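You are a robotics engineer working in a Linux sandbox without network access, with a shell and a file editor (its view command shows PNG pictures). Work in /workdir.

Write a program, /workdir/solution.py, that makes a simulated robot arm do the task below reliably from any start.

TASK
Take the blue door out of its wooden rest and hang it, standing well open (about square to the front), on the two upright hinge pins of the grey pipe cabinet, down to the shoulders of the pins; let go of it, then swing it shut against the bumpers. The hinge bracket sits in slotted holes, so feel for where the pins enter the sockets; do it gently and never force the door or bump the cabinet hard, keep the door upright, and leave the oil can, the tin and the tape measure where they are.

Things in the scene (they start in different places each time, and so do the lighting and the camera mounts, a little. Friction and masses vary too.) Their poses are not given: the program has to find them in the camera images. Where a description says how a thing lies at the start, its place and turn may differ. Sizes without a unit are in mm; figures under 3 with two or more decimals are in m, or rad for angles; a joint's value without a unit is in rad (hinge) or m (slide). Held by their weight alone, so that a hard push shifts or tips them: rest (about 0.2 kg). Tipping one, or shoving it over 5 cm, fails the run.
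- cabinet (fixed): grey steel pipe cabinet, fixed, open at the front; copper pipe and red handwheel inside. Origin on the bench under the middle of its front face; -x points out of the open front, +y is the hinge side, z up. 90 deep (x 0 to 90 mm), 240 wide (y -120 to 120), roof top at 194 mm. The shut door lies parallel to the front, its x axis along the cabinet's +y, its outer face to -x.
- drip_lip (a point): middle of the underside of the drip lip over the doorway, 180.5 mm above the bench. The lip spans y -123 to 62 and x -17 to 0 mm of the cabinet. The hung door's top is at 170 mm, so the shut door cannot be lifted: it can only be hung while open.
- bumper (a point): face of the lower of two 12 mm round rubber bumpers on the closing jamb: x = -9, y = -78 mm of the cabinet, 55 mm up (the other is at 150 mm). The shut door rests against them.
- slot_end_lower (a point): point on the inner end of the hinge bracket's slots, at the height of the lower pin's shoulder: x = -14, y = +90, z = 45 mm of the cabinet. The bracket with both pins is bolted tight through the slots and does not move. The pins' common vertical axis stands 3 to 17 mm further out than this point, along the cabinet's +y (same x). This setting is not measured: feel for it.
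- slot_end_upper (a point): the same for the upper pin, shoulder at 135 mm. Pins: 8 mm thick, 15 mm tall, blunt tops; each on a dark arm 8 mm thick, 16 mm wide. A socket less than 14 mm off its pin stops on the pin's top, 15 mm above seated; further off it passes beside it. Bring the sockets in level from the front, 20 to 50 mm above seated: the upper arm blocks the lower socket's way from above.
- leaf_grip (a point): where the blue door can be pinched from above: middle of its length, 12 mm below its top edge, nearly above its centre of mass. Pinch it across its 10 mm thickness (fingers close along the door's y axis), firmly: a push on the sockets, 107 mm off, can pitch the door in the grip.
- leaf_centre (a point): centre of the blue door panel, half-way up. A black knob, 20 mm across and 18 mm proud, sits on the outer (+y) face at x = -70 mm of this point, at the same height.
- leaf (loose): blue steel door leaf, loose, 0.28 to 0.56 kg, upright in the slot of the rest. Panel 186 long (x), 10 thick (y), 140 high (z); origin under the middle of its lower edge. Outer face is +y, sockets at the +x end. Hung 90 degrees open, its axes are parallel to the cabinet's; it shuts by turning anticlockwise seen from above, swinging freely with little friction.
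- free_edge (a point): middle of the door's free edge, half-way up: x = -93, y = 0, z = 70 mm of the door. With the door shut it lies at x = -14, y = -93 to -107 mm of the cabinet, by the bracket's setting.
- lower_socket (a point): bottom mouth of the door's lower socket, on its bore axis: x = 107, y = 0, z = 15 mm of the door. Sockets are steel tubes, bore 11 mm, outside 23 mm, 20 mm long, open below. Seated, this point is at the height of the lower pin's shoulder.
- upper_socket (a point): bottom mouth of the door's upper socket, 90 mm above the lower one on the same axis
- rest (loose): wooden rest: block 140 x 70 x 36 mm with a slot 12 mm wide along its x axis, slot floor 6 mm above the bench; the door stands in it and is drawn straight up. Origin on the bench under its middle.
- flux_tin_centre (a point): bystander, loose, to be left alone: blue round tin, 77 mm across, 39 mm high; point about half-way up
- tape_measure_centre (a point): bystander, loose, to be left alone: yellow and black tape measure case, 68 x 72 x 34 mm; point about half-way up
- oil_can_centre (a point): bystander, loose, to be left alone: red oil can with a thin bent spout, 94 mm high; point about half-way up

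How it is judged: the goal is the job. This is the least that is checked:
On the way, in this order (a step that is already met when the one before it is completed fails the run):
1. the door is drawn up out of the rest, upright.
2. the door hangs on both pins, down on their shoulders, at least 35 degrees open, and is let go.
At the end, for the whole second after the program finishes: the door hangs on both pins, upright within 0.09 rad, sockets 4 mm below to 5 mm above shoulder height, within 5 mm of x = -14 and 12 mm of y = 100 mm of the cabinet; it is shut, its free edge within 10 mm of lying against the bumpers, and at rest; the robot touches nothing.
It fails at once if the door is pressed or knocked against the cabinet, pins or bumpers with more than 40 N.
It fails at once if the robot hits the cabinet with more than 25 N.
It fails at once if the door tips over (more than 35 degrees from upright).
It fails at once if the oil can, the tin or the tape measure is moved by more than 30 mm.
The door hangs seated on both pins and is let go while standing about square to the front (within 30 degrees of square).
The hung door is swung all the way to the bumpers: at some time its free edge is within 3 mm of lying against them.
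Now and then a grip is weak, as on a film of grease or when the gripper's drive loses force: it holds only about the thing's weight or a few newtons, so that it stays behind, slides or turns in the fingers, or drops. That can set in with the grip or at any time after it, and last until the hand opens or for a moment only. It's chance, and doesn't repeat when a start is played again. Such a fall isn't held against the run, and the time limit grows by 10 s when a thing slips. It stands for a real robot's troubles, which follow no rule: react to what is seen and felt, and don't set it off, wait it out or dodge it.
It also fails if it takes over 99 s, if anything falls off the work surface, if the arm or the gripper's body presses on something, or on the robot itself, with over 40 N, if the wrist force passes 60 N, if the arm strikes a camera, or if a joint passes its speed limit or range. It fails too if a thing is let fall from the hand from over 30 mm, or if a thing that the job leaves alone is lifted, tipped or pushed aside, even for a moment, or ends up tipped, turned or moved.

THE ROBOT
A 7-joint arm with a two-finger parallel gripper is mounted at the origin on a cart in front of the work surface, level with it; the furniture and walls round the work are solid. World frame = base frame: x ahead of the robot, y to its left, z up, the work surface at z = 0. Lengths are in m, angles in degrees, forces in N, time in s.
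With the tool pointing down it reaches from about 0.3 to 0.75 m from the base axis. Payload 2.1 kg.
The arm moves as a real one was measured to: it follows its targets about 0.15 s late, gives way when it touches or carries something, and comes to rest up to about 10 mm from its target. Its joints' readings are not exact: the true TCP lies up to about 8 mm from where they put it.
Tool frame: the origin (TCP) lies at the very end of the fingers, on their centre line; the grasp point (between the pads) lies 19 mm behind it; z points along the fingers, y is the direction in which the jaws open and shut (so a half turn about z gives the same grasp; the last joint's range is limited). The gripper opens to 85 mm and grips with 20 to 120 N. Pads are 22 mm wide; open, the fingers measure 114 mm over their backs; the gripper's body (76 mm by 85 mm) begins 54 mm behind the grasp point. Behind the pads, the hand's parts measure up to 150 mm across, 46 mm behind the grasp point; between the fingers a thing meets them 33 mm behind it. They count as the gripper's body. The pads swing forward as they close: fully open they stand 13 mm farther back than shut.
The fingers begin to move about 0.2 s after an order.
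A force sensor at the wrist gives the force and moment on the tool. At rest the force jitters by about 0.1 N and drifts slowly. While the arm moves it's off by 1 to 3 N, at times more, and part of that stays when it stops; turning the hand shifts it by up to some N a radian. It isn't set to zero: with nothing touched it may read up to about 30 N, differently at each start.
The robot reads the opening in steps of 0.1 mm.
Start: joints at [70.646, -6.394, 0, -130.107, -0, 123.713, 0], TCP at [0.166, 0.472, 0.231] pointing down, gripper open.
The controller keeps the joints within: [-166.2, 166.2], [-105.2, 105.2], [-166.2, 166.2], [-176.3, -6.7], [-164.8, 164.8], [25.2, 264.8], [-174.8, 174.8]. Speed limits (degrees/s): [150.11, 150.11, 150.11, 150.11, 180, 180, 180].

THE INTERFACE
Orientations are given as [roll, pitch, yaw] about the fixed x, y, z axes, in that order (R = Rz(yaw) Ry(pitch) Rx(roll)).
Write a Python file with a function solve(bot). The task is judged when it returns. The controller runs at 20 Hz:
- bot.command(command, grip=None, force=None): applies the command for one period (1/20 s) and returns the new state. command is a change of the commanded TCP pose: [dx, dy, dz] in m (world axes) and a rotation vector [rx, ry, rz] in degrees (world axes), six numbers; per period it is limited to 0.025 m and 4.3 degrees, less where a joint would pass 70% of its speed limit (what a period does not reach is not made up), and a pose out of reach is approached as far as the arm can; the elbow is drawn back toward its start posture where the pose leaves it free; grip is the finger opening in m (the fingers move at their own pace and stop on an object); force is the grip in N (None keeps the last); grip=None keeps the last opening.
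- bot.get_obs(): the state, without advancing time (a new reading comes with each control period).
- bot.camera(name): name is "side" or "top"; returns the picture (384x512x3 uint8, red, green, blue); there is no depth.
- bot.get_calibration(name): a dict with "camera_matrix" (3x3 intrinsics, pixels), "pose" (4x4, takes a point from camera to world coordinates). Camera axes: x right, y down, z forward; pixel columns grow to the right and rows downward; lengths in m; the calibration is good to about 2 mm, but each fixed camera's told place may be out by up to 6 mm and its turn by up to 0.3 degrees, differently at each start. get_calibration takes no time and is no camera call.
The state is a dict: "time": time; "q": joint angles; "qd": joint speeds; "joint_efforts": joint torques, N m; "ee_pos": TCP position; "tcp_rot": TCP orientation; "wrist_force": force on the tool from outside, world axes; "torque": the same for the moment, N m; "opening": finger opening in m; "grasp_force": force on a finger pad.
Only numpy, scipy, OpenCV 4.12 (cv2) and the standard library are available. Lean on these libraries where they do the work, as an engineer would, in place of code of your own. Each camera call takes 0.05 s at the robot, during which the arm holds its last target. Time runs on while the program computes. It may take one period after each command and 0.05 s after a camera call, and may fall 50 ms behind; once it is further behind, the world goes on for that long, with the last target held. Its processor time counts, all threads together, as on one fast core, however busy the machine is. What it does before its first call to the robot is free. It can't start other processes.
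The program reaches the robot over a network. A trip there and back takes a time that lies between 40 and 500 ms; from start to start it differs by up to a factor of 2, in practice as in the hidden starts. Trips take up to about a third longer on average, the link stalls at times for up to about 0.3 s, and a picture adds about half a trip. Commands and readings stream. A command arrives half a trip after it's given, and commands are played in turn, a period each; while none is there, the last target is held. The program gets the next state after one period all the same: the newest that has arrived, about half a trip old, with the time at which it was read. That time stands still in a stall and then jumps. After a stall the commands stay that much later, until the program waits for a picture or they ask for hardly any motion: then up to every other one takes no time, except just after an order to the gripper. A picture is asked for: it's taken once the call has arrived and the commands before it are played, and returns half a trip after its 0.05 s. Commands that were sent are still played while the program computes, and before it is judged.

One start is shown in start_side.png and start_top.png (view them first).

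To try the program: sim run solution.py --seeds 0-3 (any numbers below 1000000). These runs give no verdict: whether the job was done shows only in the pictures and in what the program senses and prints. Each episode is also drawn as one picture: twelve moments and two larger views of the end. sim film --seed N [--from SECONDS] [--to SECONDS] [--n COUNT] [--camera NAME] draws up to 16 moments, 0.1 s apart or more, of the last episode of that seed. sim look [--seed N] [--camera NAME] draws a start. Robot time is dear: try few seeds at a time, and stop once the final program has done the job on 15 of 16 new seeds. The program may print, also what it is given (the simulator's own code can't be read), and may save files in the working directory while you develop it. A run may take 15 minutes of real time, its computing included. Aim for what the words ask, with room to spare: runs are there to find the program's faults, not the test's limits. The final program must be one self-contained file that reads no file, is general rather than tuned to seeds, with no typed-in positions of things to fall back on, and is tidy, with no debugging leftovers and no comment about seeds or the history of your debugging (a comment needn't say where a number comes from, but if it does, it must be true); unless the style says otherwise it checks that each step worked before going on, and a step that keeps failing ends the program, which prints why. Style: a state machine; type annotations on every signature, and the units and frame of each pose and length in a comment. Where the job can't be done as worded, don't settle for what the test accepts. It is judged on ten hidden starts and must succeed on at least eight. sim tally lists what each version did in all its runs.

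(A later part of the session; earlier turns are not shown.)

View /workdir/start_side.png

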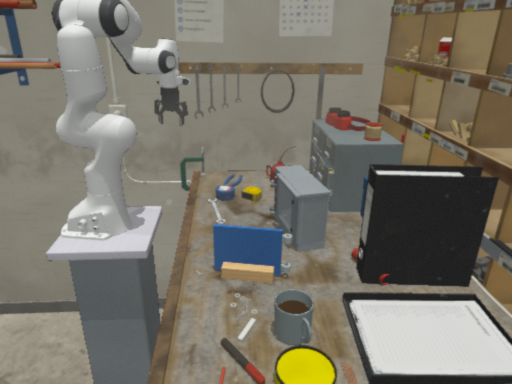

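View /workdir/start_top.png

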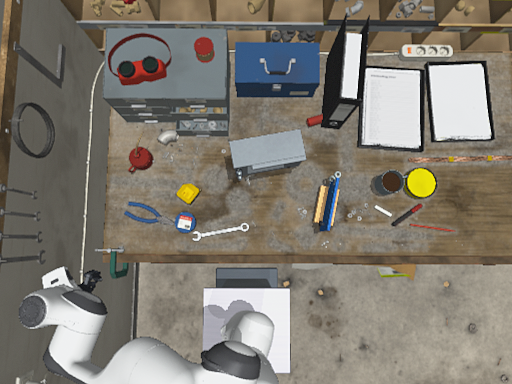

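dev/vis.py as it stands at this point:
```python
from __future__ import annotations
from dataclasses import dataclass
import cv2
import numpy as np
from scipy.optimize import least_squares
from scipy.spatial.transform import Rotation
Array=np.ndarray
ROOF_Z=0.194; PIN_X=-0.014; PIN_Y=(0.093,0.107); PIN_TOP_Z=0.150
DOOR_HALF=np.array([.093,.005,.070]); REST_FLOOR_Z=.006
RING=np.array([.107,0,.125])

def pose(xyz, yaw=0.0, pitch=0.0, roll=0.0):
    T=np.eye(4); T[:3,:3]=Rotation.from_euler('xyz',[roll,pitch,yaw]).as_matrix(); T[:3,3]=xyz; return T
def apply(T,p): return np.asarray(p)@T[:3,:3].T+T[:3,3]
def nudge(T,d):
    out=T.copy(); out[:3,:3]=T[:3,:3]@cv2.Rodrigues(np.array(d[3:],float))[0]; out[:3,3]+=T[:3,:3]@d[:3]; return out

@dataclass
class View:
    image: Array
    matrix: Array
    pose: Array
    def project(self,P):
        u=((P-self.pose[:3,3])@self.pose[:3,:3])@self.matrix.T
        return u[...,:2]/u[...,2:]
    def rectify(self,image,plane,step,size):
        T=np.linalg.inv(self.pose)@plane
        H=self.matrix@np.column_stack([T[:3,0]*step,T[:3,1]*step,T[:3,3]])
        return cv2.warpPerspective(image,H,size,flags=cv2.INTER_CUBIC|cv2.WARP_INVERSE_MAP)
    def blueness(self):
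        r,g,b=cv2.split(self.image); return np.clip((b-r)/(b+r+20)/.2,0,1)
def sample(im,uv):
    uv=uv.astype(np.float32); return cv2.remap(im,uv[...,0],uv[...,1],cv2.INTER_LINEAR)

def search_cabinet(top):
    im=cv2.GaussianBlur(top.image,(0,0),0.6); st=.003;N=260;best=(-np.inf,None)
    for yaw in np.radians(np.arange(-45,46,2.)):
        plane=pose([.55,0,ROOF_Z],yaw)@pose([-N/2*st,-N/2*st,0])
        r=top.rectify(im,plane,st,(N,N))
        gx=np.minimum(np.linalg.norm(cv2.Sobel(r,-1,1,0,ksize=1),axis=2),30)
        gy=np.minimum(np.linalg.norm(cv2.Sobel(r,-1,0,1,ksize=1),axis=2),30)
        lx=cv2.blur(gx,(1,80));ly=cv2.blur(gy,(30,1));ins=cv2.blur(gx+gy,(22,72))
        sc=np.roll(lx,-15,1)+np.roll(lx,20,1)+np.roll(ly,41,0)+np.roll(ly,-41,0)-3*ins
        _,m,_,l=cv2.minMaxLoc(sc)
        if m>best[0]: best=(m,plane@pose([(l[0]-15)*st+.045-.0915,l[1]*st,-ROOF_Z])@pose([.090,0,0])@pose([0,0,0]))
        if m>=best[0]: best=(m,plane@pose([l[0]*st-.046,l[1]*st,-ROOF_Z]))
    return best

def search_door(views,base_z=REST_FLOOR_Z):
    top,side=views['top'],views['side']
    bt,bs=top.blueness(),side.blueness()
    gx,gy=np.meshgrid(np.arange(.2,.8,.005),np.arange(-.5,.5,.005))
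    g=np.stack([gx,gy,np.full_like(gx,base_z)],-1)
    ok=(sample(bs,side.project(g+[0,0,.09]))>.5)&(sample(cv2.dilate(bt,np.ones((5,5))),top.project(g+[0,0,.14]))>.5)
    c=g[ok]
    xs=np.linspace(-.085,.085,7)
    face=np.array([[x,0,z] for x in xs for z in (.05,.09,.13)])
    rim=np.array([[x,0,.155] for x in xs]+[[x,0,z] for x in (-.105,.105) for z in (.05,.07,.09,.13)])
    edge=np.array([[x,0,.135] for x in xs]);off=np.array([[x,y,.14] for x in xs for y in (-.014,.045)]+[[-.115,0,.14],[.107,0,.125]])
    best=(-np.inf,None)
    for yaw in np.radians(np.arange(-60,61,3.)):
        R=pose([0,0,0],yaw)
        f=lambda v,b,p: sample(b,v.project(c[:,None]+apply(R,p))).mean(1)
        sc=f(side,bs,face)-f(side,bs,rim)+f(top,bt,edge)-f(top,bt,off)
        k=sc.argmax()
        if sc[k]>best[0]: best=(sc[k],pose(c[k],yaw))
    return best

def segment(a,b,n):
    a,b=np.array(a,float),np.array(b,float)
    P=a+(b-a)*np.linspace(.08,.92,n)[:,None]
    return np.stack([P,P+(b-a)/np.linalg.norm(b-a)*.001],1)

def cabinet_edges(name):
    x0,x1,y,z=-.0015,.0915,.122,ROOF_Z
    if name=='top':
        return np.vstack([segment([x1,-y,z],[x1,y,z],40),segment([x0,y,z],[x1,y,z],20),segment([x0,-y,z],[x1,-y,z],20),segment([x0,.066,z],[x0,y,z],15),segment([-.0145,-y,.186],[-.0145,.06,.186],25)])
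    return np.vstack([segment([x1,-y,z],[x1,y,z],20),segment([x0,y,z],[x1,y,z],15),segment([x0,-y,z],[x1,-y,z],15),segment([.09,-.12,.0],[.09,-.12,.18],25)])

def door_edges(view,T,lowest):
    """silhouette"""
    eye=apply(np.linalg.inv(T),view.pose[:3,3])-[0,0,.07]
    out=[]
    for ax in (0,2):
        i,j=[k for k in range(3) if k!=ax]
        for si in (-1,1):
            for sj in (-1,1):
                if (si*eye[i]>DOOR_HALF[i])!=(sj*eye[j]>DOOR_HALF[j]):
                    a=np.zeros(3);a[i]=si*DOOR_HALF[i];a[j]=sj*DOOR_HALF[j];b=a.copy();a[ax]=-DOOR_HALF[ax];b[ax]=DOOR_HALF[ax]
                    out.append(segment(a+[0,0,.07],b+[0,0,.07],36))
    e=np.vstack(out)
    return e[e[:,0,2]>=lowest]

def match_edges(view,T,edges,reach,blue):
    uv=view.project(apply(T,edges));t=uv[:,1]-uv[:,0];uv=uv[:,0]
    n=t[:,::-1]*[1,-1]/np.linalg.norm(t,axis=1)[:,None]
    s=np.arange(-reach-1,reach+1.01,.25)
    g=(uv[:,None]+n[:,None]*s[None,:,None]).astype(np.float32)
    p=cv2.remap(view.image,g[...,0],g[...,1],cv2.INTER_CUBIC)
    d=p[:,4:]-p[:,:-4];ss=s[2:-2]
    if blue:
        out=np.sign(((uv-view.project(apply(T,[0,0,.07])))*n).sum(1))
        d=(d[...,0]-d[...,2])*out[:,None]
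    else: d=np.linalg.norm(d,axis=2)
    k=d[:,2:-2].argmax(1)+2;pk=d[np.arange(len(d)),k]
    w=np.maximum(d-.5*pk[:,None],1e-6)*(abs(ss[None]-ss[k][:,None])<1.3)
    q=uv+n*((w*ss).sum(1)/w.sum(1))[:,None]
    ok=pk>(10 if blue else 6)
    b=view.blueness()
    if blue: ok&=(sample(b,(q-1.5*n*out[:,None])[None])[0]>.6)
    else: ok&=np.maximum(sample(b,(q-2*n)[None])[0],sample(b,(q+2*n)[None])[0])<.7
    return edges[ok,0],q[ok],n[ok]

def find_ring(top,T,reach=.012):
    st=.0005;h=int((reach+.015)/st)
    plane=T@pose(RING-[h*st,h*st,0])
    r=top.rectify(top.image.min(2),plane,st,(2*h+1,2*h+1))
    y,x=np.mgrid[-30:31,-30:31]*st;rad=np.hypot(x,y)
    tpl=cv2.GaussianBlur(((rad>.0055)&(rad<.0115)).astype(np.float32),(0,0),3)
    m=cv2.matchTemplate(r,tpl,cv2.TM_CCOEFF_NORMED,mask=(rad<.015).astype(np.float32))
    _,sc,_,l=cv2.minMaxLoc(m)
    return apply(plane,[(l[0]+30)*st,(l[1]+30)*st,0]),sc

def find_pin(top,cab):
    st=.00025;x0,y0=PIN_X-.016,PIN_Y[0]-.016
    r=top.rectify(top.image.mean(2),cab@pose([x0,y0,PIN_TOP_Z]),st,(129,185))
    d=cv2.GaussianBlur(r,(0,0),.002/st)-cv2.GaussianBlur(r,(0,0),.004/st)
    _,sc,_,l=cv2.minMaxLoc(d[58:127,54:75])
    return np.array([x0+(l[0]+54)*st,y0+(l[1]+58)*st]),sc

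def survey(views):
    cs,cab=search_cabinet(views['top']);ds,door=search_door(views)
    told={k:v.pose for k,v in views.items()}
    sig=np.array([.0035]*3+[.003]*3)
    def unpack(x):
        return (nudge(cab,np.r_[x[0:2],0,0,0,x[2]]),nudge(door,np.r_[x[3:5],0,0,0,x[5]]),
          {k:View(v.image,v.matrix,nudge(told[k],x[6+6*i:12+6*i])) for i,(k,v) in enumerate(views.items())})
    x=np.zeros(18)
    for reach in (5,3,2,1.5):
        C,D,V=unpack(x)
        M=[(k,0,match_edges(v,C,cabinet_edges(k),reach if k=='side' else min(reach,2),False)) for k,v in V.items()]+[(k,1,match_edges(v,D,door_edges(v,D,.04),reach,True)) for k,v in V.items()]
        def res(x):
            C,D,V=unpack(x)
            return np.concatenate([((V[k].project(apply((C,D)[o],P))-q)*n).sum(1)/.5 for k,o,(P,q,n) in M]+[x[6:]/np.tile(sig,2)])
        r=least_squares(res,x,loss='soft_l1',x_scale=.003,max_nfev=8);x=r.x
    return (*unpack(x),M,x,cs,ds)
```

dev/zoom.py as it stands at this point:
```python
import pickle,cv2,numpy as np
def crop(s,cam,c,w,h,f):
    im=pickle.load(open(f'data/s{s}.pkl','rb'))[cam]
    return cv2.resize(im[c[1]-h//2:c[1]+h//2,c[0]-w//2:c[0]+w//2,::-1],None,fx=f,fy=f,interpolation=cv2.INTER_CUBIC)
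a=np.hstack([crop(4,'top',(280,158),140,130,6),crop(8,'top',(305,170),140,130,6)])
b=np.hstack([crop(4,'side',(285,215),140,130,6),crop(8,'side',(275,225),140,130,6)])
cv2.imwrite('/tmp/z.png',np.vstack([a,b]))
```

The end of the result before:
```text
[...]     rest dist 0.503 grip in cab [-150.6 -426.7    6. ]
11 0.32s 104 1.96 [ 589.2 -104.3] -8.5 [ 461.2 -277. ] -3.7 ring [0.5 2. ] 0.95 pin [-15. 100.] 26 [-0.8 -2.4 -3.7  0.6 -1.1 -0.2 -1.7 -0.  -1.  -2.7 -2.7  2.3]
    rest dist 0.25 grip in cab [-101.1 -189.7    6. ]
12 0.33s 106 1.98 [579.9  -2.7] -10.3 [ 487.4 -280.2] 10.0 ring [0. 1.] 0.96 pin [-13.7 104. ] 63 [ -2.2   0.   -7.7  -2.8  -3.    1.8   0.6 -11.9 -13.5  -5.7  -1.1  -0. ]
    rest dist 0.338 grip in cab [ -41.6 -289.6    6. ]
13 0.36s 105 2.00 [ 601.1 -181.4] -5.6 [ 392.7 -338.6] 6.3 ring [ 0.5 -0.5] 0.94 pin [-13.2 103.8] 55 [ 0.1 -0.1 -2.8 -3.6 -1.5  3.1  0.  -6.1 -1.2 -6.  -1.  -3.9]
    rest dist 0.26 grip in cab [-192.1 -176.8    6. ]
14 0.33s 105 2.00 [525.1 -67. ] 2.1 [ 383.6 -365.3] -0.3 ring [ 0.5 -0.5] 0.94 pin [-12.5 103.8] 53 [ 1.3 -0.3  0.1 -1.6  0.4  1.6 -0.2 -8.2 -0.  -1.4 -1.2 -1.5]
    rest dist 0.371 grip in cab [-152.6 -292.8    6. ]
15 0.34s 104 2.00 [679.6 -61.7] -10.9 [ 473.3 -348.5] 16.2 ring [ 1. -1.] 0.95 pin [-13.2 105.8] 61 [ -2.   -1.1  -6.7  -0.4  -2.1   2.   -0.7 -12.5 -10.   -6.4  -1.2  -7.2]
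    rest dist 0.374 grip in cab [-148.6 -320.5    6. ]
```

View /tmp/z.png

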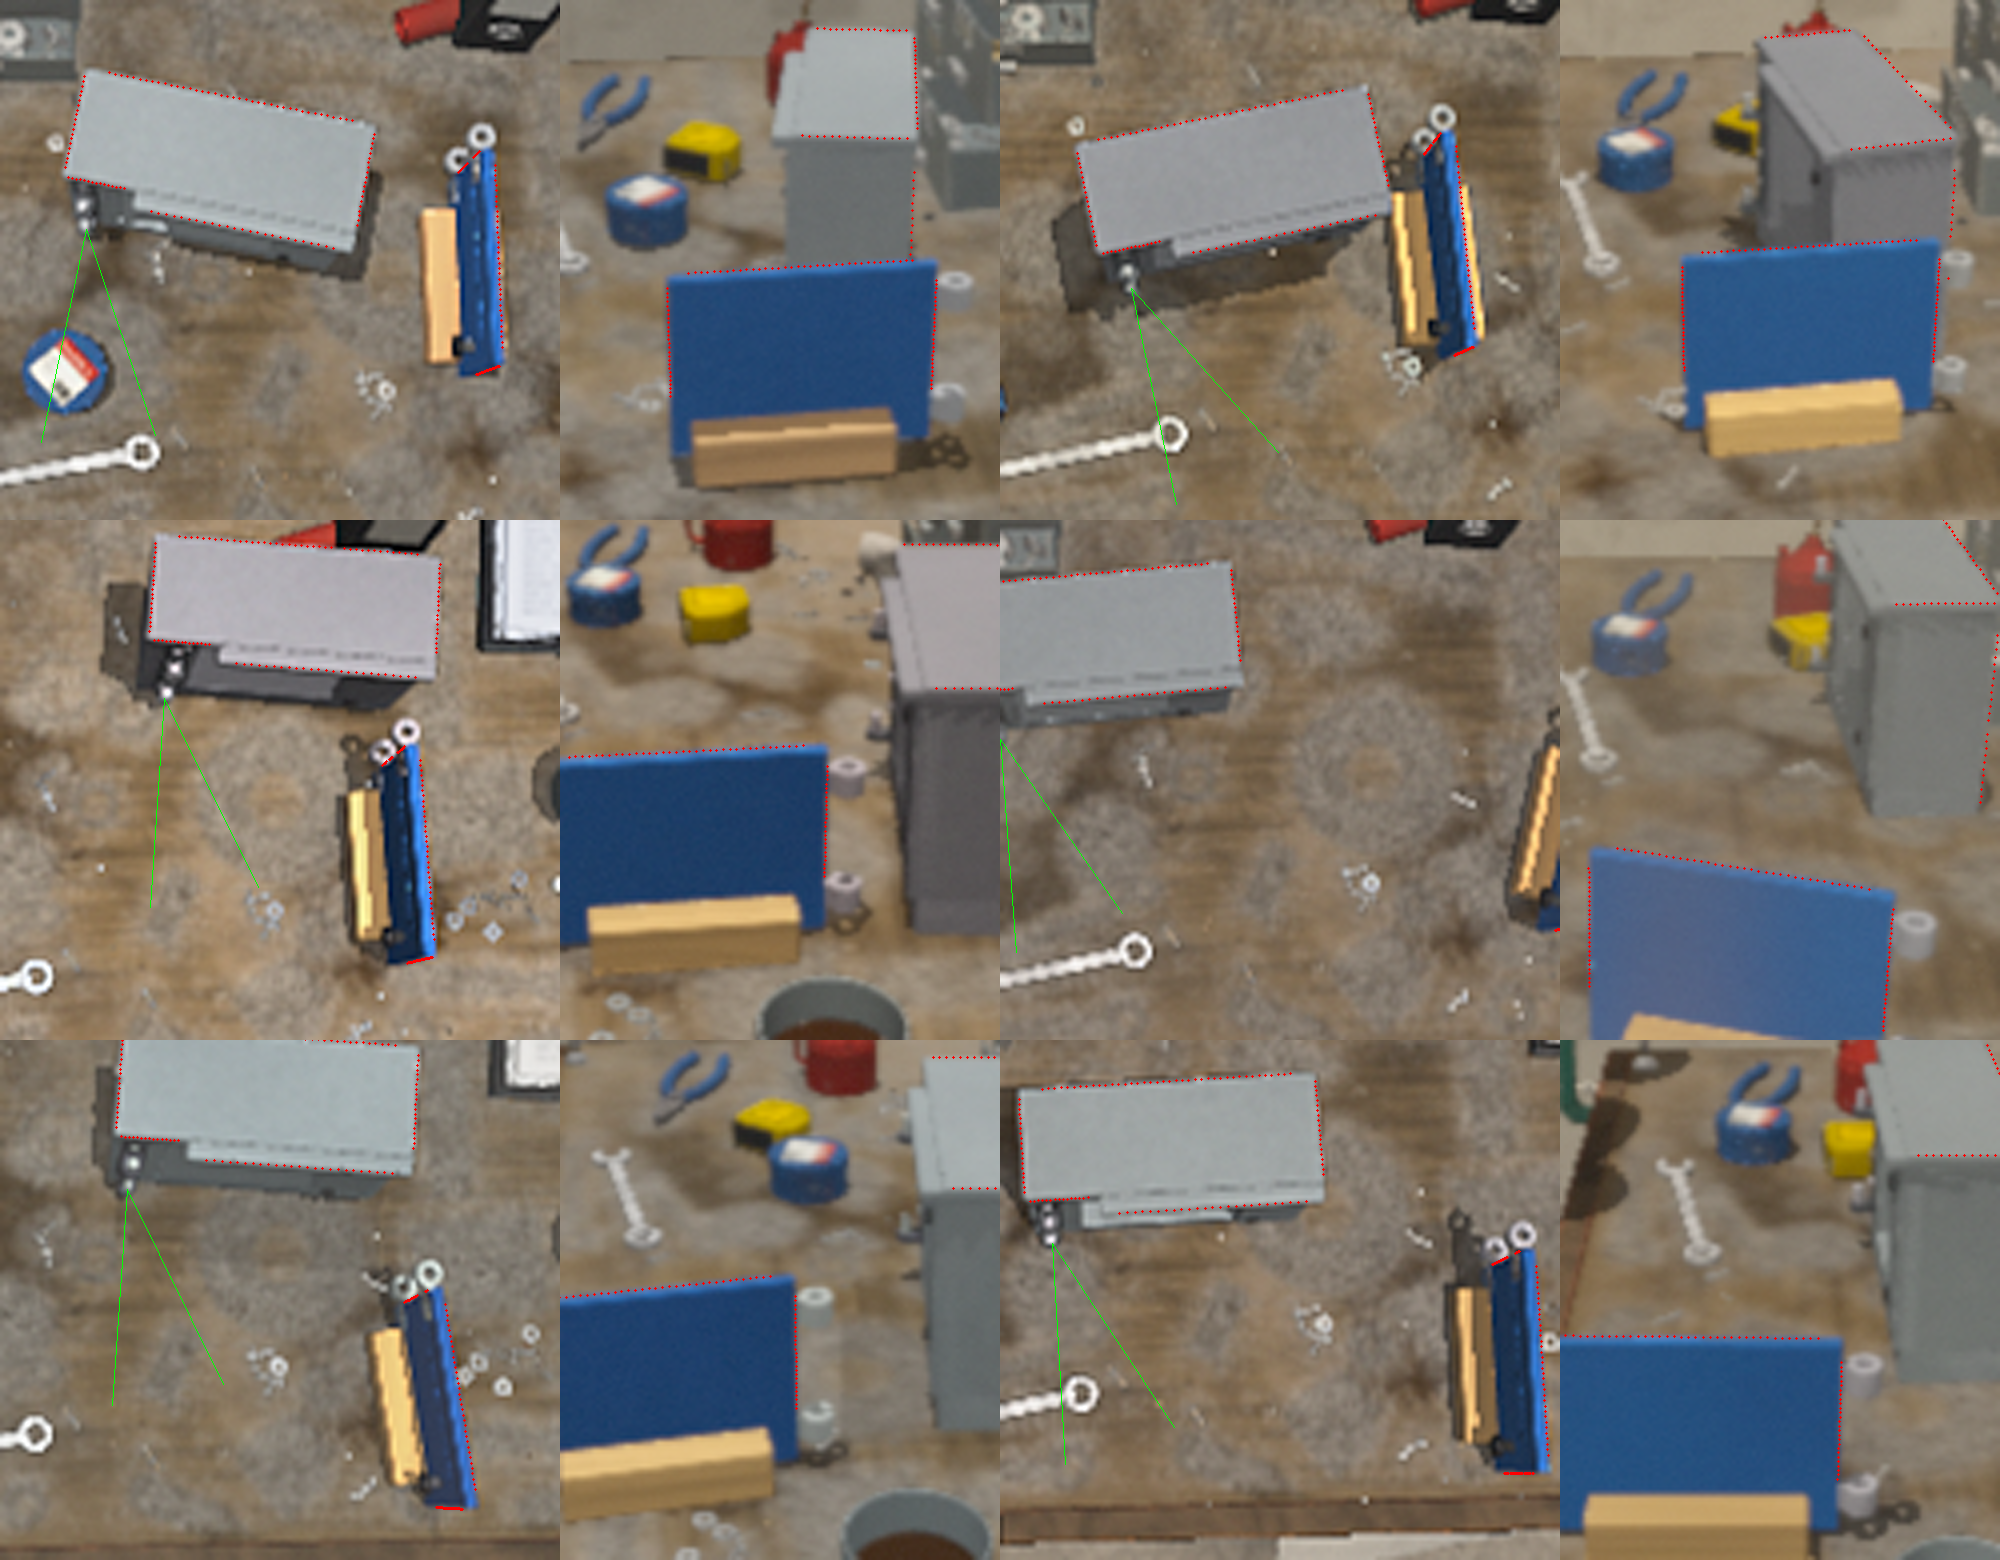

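```bash
cd /workdir; python3 - <<'E'
s=open('dev/vis.py').read()
s=s.replace("""            return np.concatenate([((V[k].project(apply((C,D)[o],P))-q)*n).sum(1)/.5 for k,o,(P,q,n) in M]+[x[6:]/np.tile(sig,2)])
        r=least_squares(res,x,loss='soft_l1',x_scale=.003,max_nfev=8);x=r.x""",
"""            return np.concatenate([((V[k].project(apply((C,D)[o],P))-q)*n).sum(1) for k,o,(P,q,n) in M])
        r=least_squares(lambda x:np.r_[np.arcsinh(res(x)/.4)*.4/2.0,x[6:]/np.tile(sig,2)],x,x_scale=.003,max_nfev=8);x=r.x""")
open('dev/vis.py','w').write(s)
E
python3 dev/t1.py | grep -v rest
cat dev/vis.py > dev/exp1.py; cat >> dev/exp1.py <<'E'
import pickle
def solve(bot):
    log=[];pics=[]
    def tcp(o): return pose(o['ee_pos'],*np.radians(o['tcp_rot'])[::-1])
    def look(): 
        v={k:View(bot.camera(k).astype(np.float32),bot.get_calibration(k)['camera_matrix'],bot.get_calibration(k)['pose']) for k in('top','side')}
        pics.append((bot.get_obs(),{k:x.image.astype(np.uint8) for k,x in v.items()}));return v
    C,D,V,*_=survey(look());pin,_=find_pin(V['top'],C)
    S={'cmd':tcp(bot.get_obs()),'tag':''}
    def step(T,grip=None,force=None):
        c=S['cmd'];d=np.r_[T[:3,3]-c[:3,3],np.degrees(Rotation.from_matrix(T[:3,:3]@c[:3,:3].T).as_rotvec())]
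        o=bot.command(d,grip,force);S['cmd']=T;log.append((S['tag'],T,o));return o
    def hold(t,**k):
        for _ in range(int(t*20)): o=step(S['cmd'],**k)
        return o
    def move(T,t):
        A=S['cmd'];rv=Rotation.from_matrix(T[:3,:3]@A[:3,:3].T).as_rotvec();n=int(t*20)
        for i in range(1,n+1):
            u=i/n;u=u*u*(3-2*u);X=np.eye(4);X[:3,:3]=Rotation.from_rotvec(rv*u).as_matrix()@A[:3,:3];X[:3,3]=A[:3,3]+(T[:3,3]-A[:3,3])*u;step(X)
    def rep(n,T):
        o=hold(1.0);m=tcp(o);print(n,'t%.1f'%o['time'],'err',np.round((m-T)[:3,3]*1e3,2),np.round(np.degrees(Rotation.from_matrix(m[:3,:3]@T[:3,:3].T).as_rotvec()),2),'F',o['wrist_force'].round(1),o['torque'].round(2),o['opening'],o['grasp_force'],o['q'].round(0));return m
    def fix(n,T):
        for i in range(2):
            m=rep(n,T);X=S['cmd'].copy();X[:3,3]+=(T-m)[:3,3];X[:3,:3]=T[:3,:3]@m[:3,:3].T@X[:3,:3];move(X,.2)
        rep(n,T)
    G=pose([0,0,.128],0,np.radians(-10),np.pi)@pose([0,0,.019])
    up=lambda z:pose([0,0,z])
    S['tag']='go';move(pose([.42,.1,.27],.3,0,np.pi),2);move(up(.12)@D@G,2);move(up(.05)@D@G,1);fix('hover',up(.05)@D@G);look()
    move(up(-.05)@S['cmd'],1);rep('down',D@G)
    S['tag']='close';hold(1.5,grip=0,force=110);rep('closed',D@G)
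    S['tag']='lift';move(up(.07)@S['cmd'],1.5);rep('lift',up(.07)@D@G);look()
    St=C@pose([-.014,pin[1],.03+.028])@pose([-.107-.03,0,0])
    S['tag']='carry';move(up(.02)@St@pose([-.03,0,0])@G,3);move(St@G,1);fix('stage',St@G);look()
    B=S['cmd']
    for ax in range(3):
        S['tag']='ramp%d'%ax
        for a,b in ((0,1),(1,-1),(-1,0)):
            for u in np.linspace(a,b,abs(b-a)*30): step(pose(np.eye(3)[ax]*.008*u)@B)
            hold(.5)
    S['tag']='circle'
    for t in np.arange(0,5,.05): step(pose(np.array([np.cos(t*2*np.pi/1.2),np.sin(t*2*np.pi/1.2),0])*.004*min(t/4,1))@B)
    move(B,.3);rep('end',St@G);look()
    pickle.dump((log,pics,C,D,{k:(v.matrix,v.pose) for k,v in V.items()},G),open('data/exp1.pkl','wb'))
E
sim run dev/exp1.py --seeds 3
```

```text
0 0.44s 106 1.98 [573.5 -41.2] -11.4 [ 539.3 -283.8] 0.9 ring [-0.5  1. ] 0.96 pin [-14.  104.5] 55 [-0.7  0.8  0.4 -0.9 -0.7  0.1  0.8 -1.5 -1.3  0.9  0.8 -0.1]
1 0.36s 105 1.98 [540.2 -49.7] 10.7 [ 533.3 -233.8] 3.6 ring [-0.5  1. ] 0.94 pin [-12.5 100.5] 48 [ 1.2 -2.  -0.7  1.8  1.2 -0.  -2.  -3.2 -0.2  2.1 -1.7 -0.3]
2 0.35s 107 2.00 [678.1 -29.6] -6.7 [ 504.8 -320.4] -2.1 ring [-0.  1.] 0.96 pin [-13.2 100.8] 46 [-1.   0.7  0.2 -0.9 -1.  -0.2  0.7  0.2 -1.  -0.8  0.7  0.5]
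3 0.36s 104 2.00 [652.1 -52.4] 4.6 [ 455.9 -352.5] -13.2 ring [-0.  1.] 0.96 pin [-13.7  98.8] 50 [-1.3 -0.5  0.5  0.5 -1.5  0.3 -0.4 -1.5 -2.1  1.9 -0.4 -0.8]
4 0.34s 104 2.00 [647.8 -34.7] -6.5 [ 488.2 -228.3] -11.0 ring [-1.  2.] 0.97 pin [-13.7 100.5] 61 [ 0.7 -1.1 -1.2  1.2  0.7  0.1 -1.  -1.4  0.1  0.8 -1.  -0.1]
5 0.35s 104 2.00 [ 636.2 -210.5] -5.7 [ 470.  -322.4] 1.6 ring [-0.5 -0.5] 0.95 pin [-13.  94.] 69 [-0.4  0.1 -1.2 -0.1 -0.2  0.3  0.2  0.4 -0.2 -1.1 -0.1  0. ]
6 0.36s 105 2.00 [633.2 -40.2] -1.3 [ 444.2 -364.5] -2.1 ring [1. 0.] 0.94 pin [-13.7 101.5] 67 [-1.5 -0.7  0.2  0.7 -1.6  0.3 -0.5  0.5 -1.5 -0.6 -0.7 -0.3]
7 0.35s 105 2.00 [649.1 -34.6] 0.3 [ 411.7 -261.5] 7.9 ring [ 0.5 -1.5] 0.96 pin [-12.7  99.8] 61 [-0.9  1.2 -0.4 -1.3 -1.   0.5  1.3 -0.4 -1.1  0.5  0.9 -0.7]
8 0.38s 105 2.00 [ 576.6 -122.9] 6.3 [ 484.9 -358.8] -17.2 ring [0.5 1.5] 0.96 pin [-12.7 105.5] 70 [ 0.5 -0.7 -0.1  0.7  0.4  0.  -0.7 -1.7 -0.3  1.  -0.7 -0. ]
9 0.38s 104 1.98 [626.3 -93.2] -9.8 [ 486.3 -303.2] -13.9 ring [1. 2.] 0.95 pin [-14.8  97.5] 72 [-0.4  2.4 -0.3 -2.2 -0.4  0.4  2.5 -1.4 -0.9  0.5  2.1 -0.2]
10 0.36s 106 2.00 [594.9  39.5] 3.6 [ 471.5 -395.2] -17.0 ring [-0.5  1.5] 0.96 pin [-13.2  97. ] 44 [-0.7  0.3 -0.1 -0.4 -0.7  0.2  0.3  1.  -0.3 -1.2  0.1 -0.1]
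11 0.34s 104 1.96 [ 590.  -105.1] -8.4 [ 462.7 -277.4] -3.5 ring [0. 2.] 0.95 pin [-14.8  99.8] 27 [-0.6 -1.9 -0.5  1.8 -0.5 -0.4 -1.8  1.6 -0.1 -1.5 -1.5  0.6]
12 0.37s 106 1.98 [580.7  -7.2] -10.3 [ 490.2 -283.4] 11.2 ring [-1.  -1.5] 0.96 pin [-13.5 103.2] 64 [-0.4  1.  -0.4 -1.  -0.5  0.1  1.1 -1.8 -1.1  1.   1.  -0.2]
13 0.34s 105 2.00 [ 603.3 -181.9] -5.6 [ 395.3 -339.4] 6.4 ring [ 0.5 -0.5] 0.93 pin [-13.5 103.5] 55 [-0.3  1.1 -0.4 -1.2 -0.3  0.7  1.1  0.2 -0.2 -0.5  0.6 -0.6]
14 0.34s 105 2.00 [526.6 -68.3] 2.2 [ 385.2 -367.4] -0.3 ring [ 1. -0.] 0.94 pin [-12.7 103.5] 53 [ 1.4  0.2 -0.5 -0.3  1.5  0.2  0.3 -3.3  0.1  2.   0.   0.1]
15 0.36s 104 2.00 [678.  -65.2] -11.0 [ 473.9 -351. ] 16.8 ring [ 0. -2.] 0.95 pin [-13.5 105. ] 61 [-0.1 -0.  -0.6  0.1 -0.2  0.4 -0.  -2.  -1.   1.4 -0.1 -0.8]
seed 3: ran (55.6 s, 0.47 s of it while the program computed)
  peaks (forces smoothed over 0.04 s; joint_speed as a share of its limit): {'wrist_N': 4.67, 'joint_speed': 0.2}
  printed:
    hover t6.8 err [-2.77  3.3  -1.97] [ 0.61  1.1  -0.31] F [ 3.4 -0.6  0.2] [ 0.07  0.13 -0.  ] 0.085386 0.0 [ -21.    7.  -17. -128.   10.  142.  -32.]
    hover t8.0 err [ 1.58 -0.35 -0.63] [ 0.24 -0.11 -0.18] F [ 3.4 -0.6  0.2] [0.08 0.16 0.01] 0.085386 0.0 [ -28.    7.  -11. -128.   10.  143.  -33.]
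    hover t9.2 err [ 2.52  0.29 -1.04] [ 0.52 -0.39 -0.14] F [ 3.3 -0.7  0.1] [0.07 0.16 0.02] 0.085386 0.0 [ -31.    7.   -7. -128.   10.  143.  -33.]
    down t11.7 err [-1.35  1.15  2.55] [-0.03 -0.05  0.01] F [ 3.4 -0.6  0.1] [0.09 0.16 0.01] 0.085386 0.0 [ -36.   11.   -3. -130.    9.  150.  -33.]
    closed t14.2 err [-0.85  0.66  2.86] [ 0.16 -0.4  -0.09] F [ 3.2 -1.4  1.3] [-0.19  0.49  0.02] 0.008512 107.60724306106567 [ -38.   11.   -0. -130.    9.  150.  -33.]
    lift t16.7 err [ 4.77 -1.62 -6.55] [-0.68 -1.6   1.14] F [ 3.5 -0.8 -4.1] [0.14 0.43 0.01] 0.008512 107.1220850944519 [ -39.    5.   -0. -128.    8.  144.  -33.]
    stage t22.2 err [-8.58  0.62 -4.54] [0.44 1.44 0.57] F [ 3.5 -0.6 -4. ] [-0.04  0.3  -0.  ] 0.008512 106.96014046669006 [  -6.   -7.    9. -145.    4.  146.   -4.]
    stage t23.4 err [-0.97 -0.2   0.13] [-0.06  0.15 -0.02] F [ 3.7 -0.5 -3.8] [-0.    0.36 -0.01] 0.008512 106.95289492607117 [  -3.   -7.    7. -145.    2.  147.   -2.]
    stage t24.6 err [-0.12  0.04 -0.04] [0. 0. 0.] F [ 3.5 -0.4 -3.8] [-0.02  0.36 -0.01] 0.008512 106.95279121398926 [  -1.   -7.    5. -145.    1.  148.   -2.]
    end t53.8 err [ 7.76  2.02 -2.57] [ 0.12 -0.39 -0.55] F [ 3.5 -0.7 -3.9] [-0.    0.39 -0.01] 0.008512 107.00726866722107 [   4.   -6.    0. -144.    0.  149.   -0.]
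seed 3 drawn, picture: /workdir/pics/film_17_3.png
1 run
```

```bash
cd /workdir; cat > dev/plot.py <<'E'
import cv2,numpy as np
COL=[(0,0,220),(0,150,0),(220,0,0),(0,150,220),(160,0,160),(120,120,0),(0,0,0)]
def plot(panels,t,path='/tmp/p.png',W=1700,H=230,marks=()):
    ims=[]
    for name,Y in panels:
        Y=np.asarray(Y,float).reshape(len(t),-1);im=np.full((H,W,3),255,np.uint8);lo,hi=np.nanmin(Y),np.nanmax(Y);hi=max(hi,lo+1e-6)
        fx=lambda x:(60+(x-t[0])/(t[-1]-t[0])*(W-70));fy=lambda y:H-20-(y-lo)/(hi-lo)*(H-35)
        st=10**np.floor(np.log10((hi-lo)/2.5));st*=2 if (hi-lo)/st>12 else 1
        for y in np.arange(np.ceil(lo/st)*st,hi,st):
            cv2.line(im,(60,int(fy(y))),(W,int(fy(y))),(225,225,225));cv2.putText(im,'%.3g'%y,(2,int(fy(y))+4),0,.4,(0,0,0))
        for x in np.arange(np.ceil(t[0]),t[-1],1 if t[-1]-t[0]<45 else 2):
            cv2.line(im,(int(fx(x)),0),(int(fx(x)),H),(225,225,225));cv2.putText(im,'%d'%x,(int(fx(x)),H-4),0,.4,(0,0,0))
        for x,s in marks: cv2.line(im,(int(fx(x)),0),(int(fx(x)),H),(120,120,120));cv2.putText(im,s,(int(fx(x)),26),0,.4,(0,0,0))
        for i in range(Y.shape[1]): cv2.polylines(im,[np.c_[fx(t),fy(Y[:,i])].astype(np.int32)],False,COL[i%7],1,cv2.LINE_AA)
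        cv2.putText(im,name,(70,12),0,.5,(0,0,0));ims.append(im)
    cv2.imwrite(path,np.vstack(ims))
E
cat > dev/a1.py <<'E'
import sys,pickle;sys.path.insert(0,'dev')
from plot import *;from vis import *
log,pics,C,D,V,G=pickle.load(open('data/exp1.pkl','rb'))
L=[l for l in log if l[0].startswith(('ramp','circ'))]
t=np.arange(len(L))*.05;c=np.array([l[1][:3,3] for l in L]);p=np.array([l[2]['ee_pos'] for l in L])
r=np.array([np.degrees((Rotation.from_euler('xyz',l[2]['tcp_rot'],degrees=True)*Rotation.from_matrix(l[1][:3,:3]).inv()).as_rotvec()) for l in L])
q=np.array([l[2]['q'] for l in L])
plot([('xyz'[i],np.c_[c[:,i]-c[0,i],p[:,i]-p[0,i]]*1e3) for i in range(3)]+[('rot',r-r[0]),('q',q-q[0]),('F',[l[2]['wrist_force']-L[0][2]['wrist_force'] for l in L]),('T',[l[2]['torque'] for l in L])],t)
o=[]
for ob,im in pics[1:4]:
    o.append(np.vstack([cv2.resize(im['top'][110:290,200:420,::-1],None,fx=3,fy=3,interpolation=2),cv2.resize(im['side'][100:290,150:370,::-1],None,fx=3,fy=3,interpolation=2)]))
cv2.imwrite('/tmp/z.png',np.hstack(o))
E
python3 dev/a1.py
```

View /tmp/p.png

View /tmp/z.png

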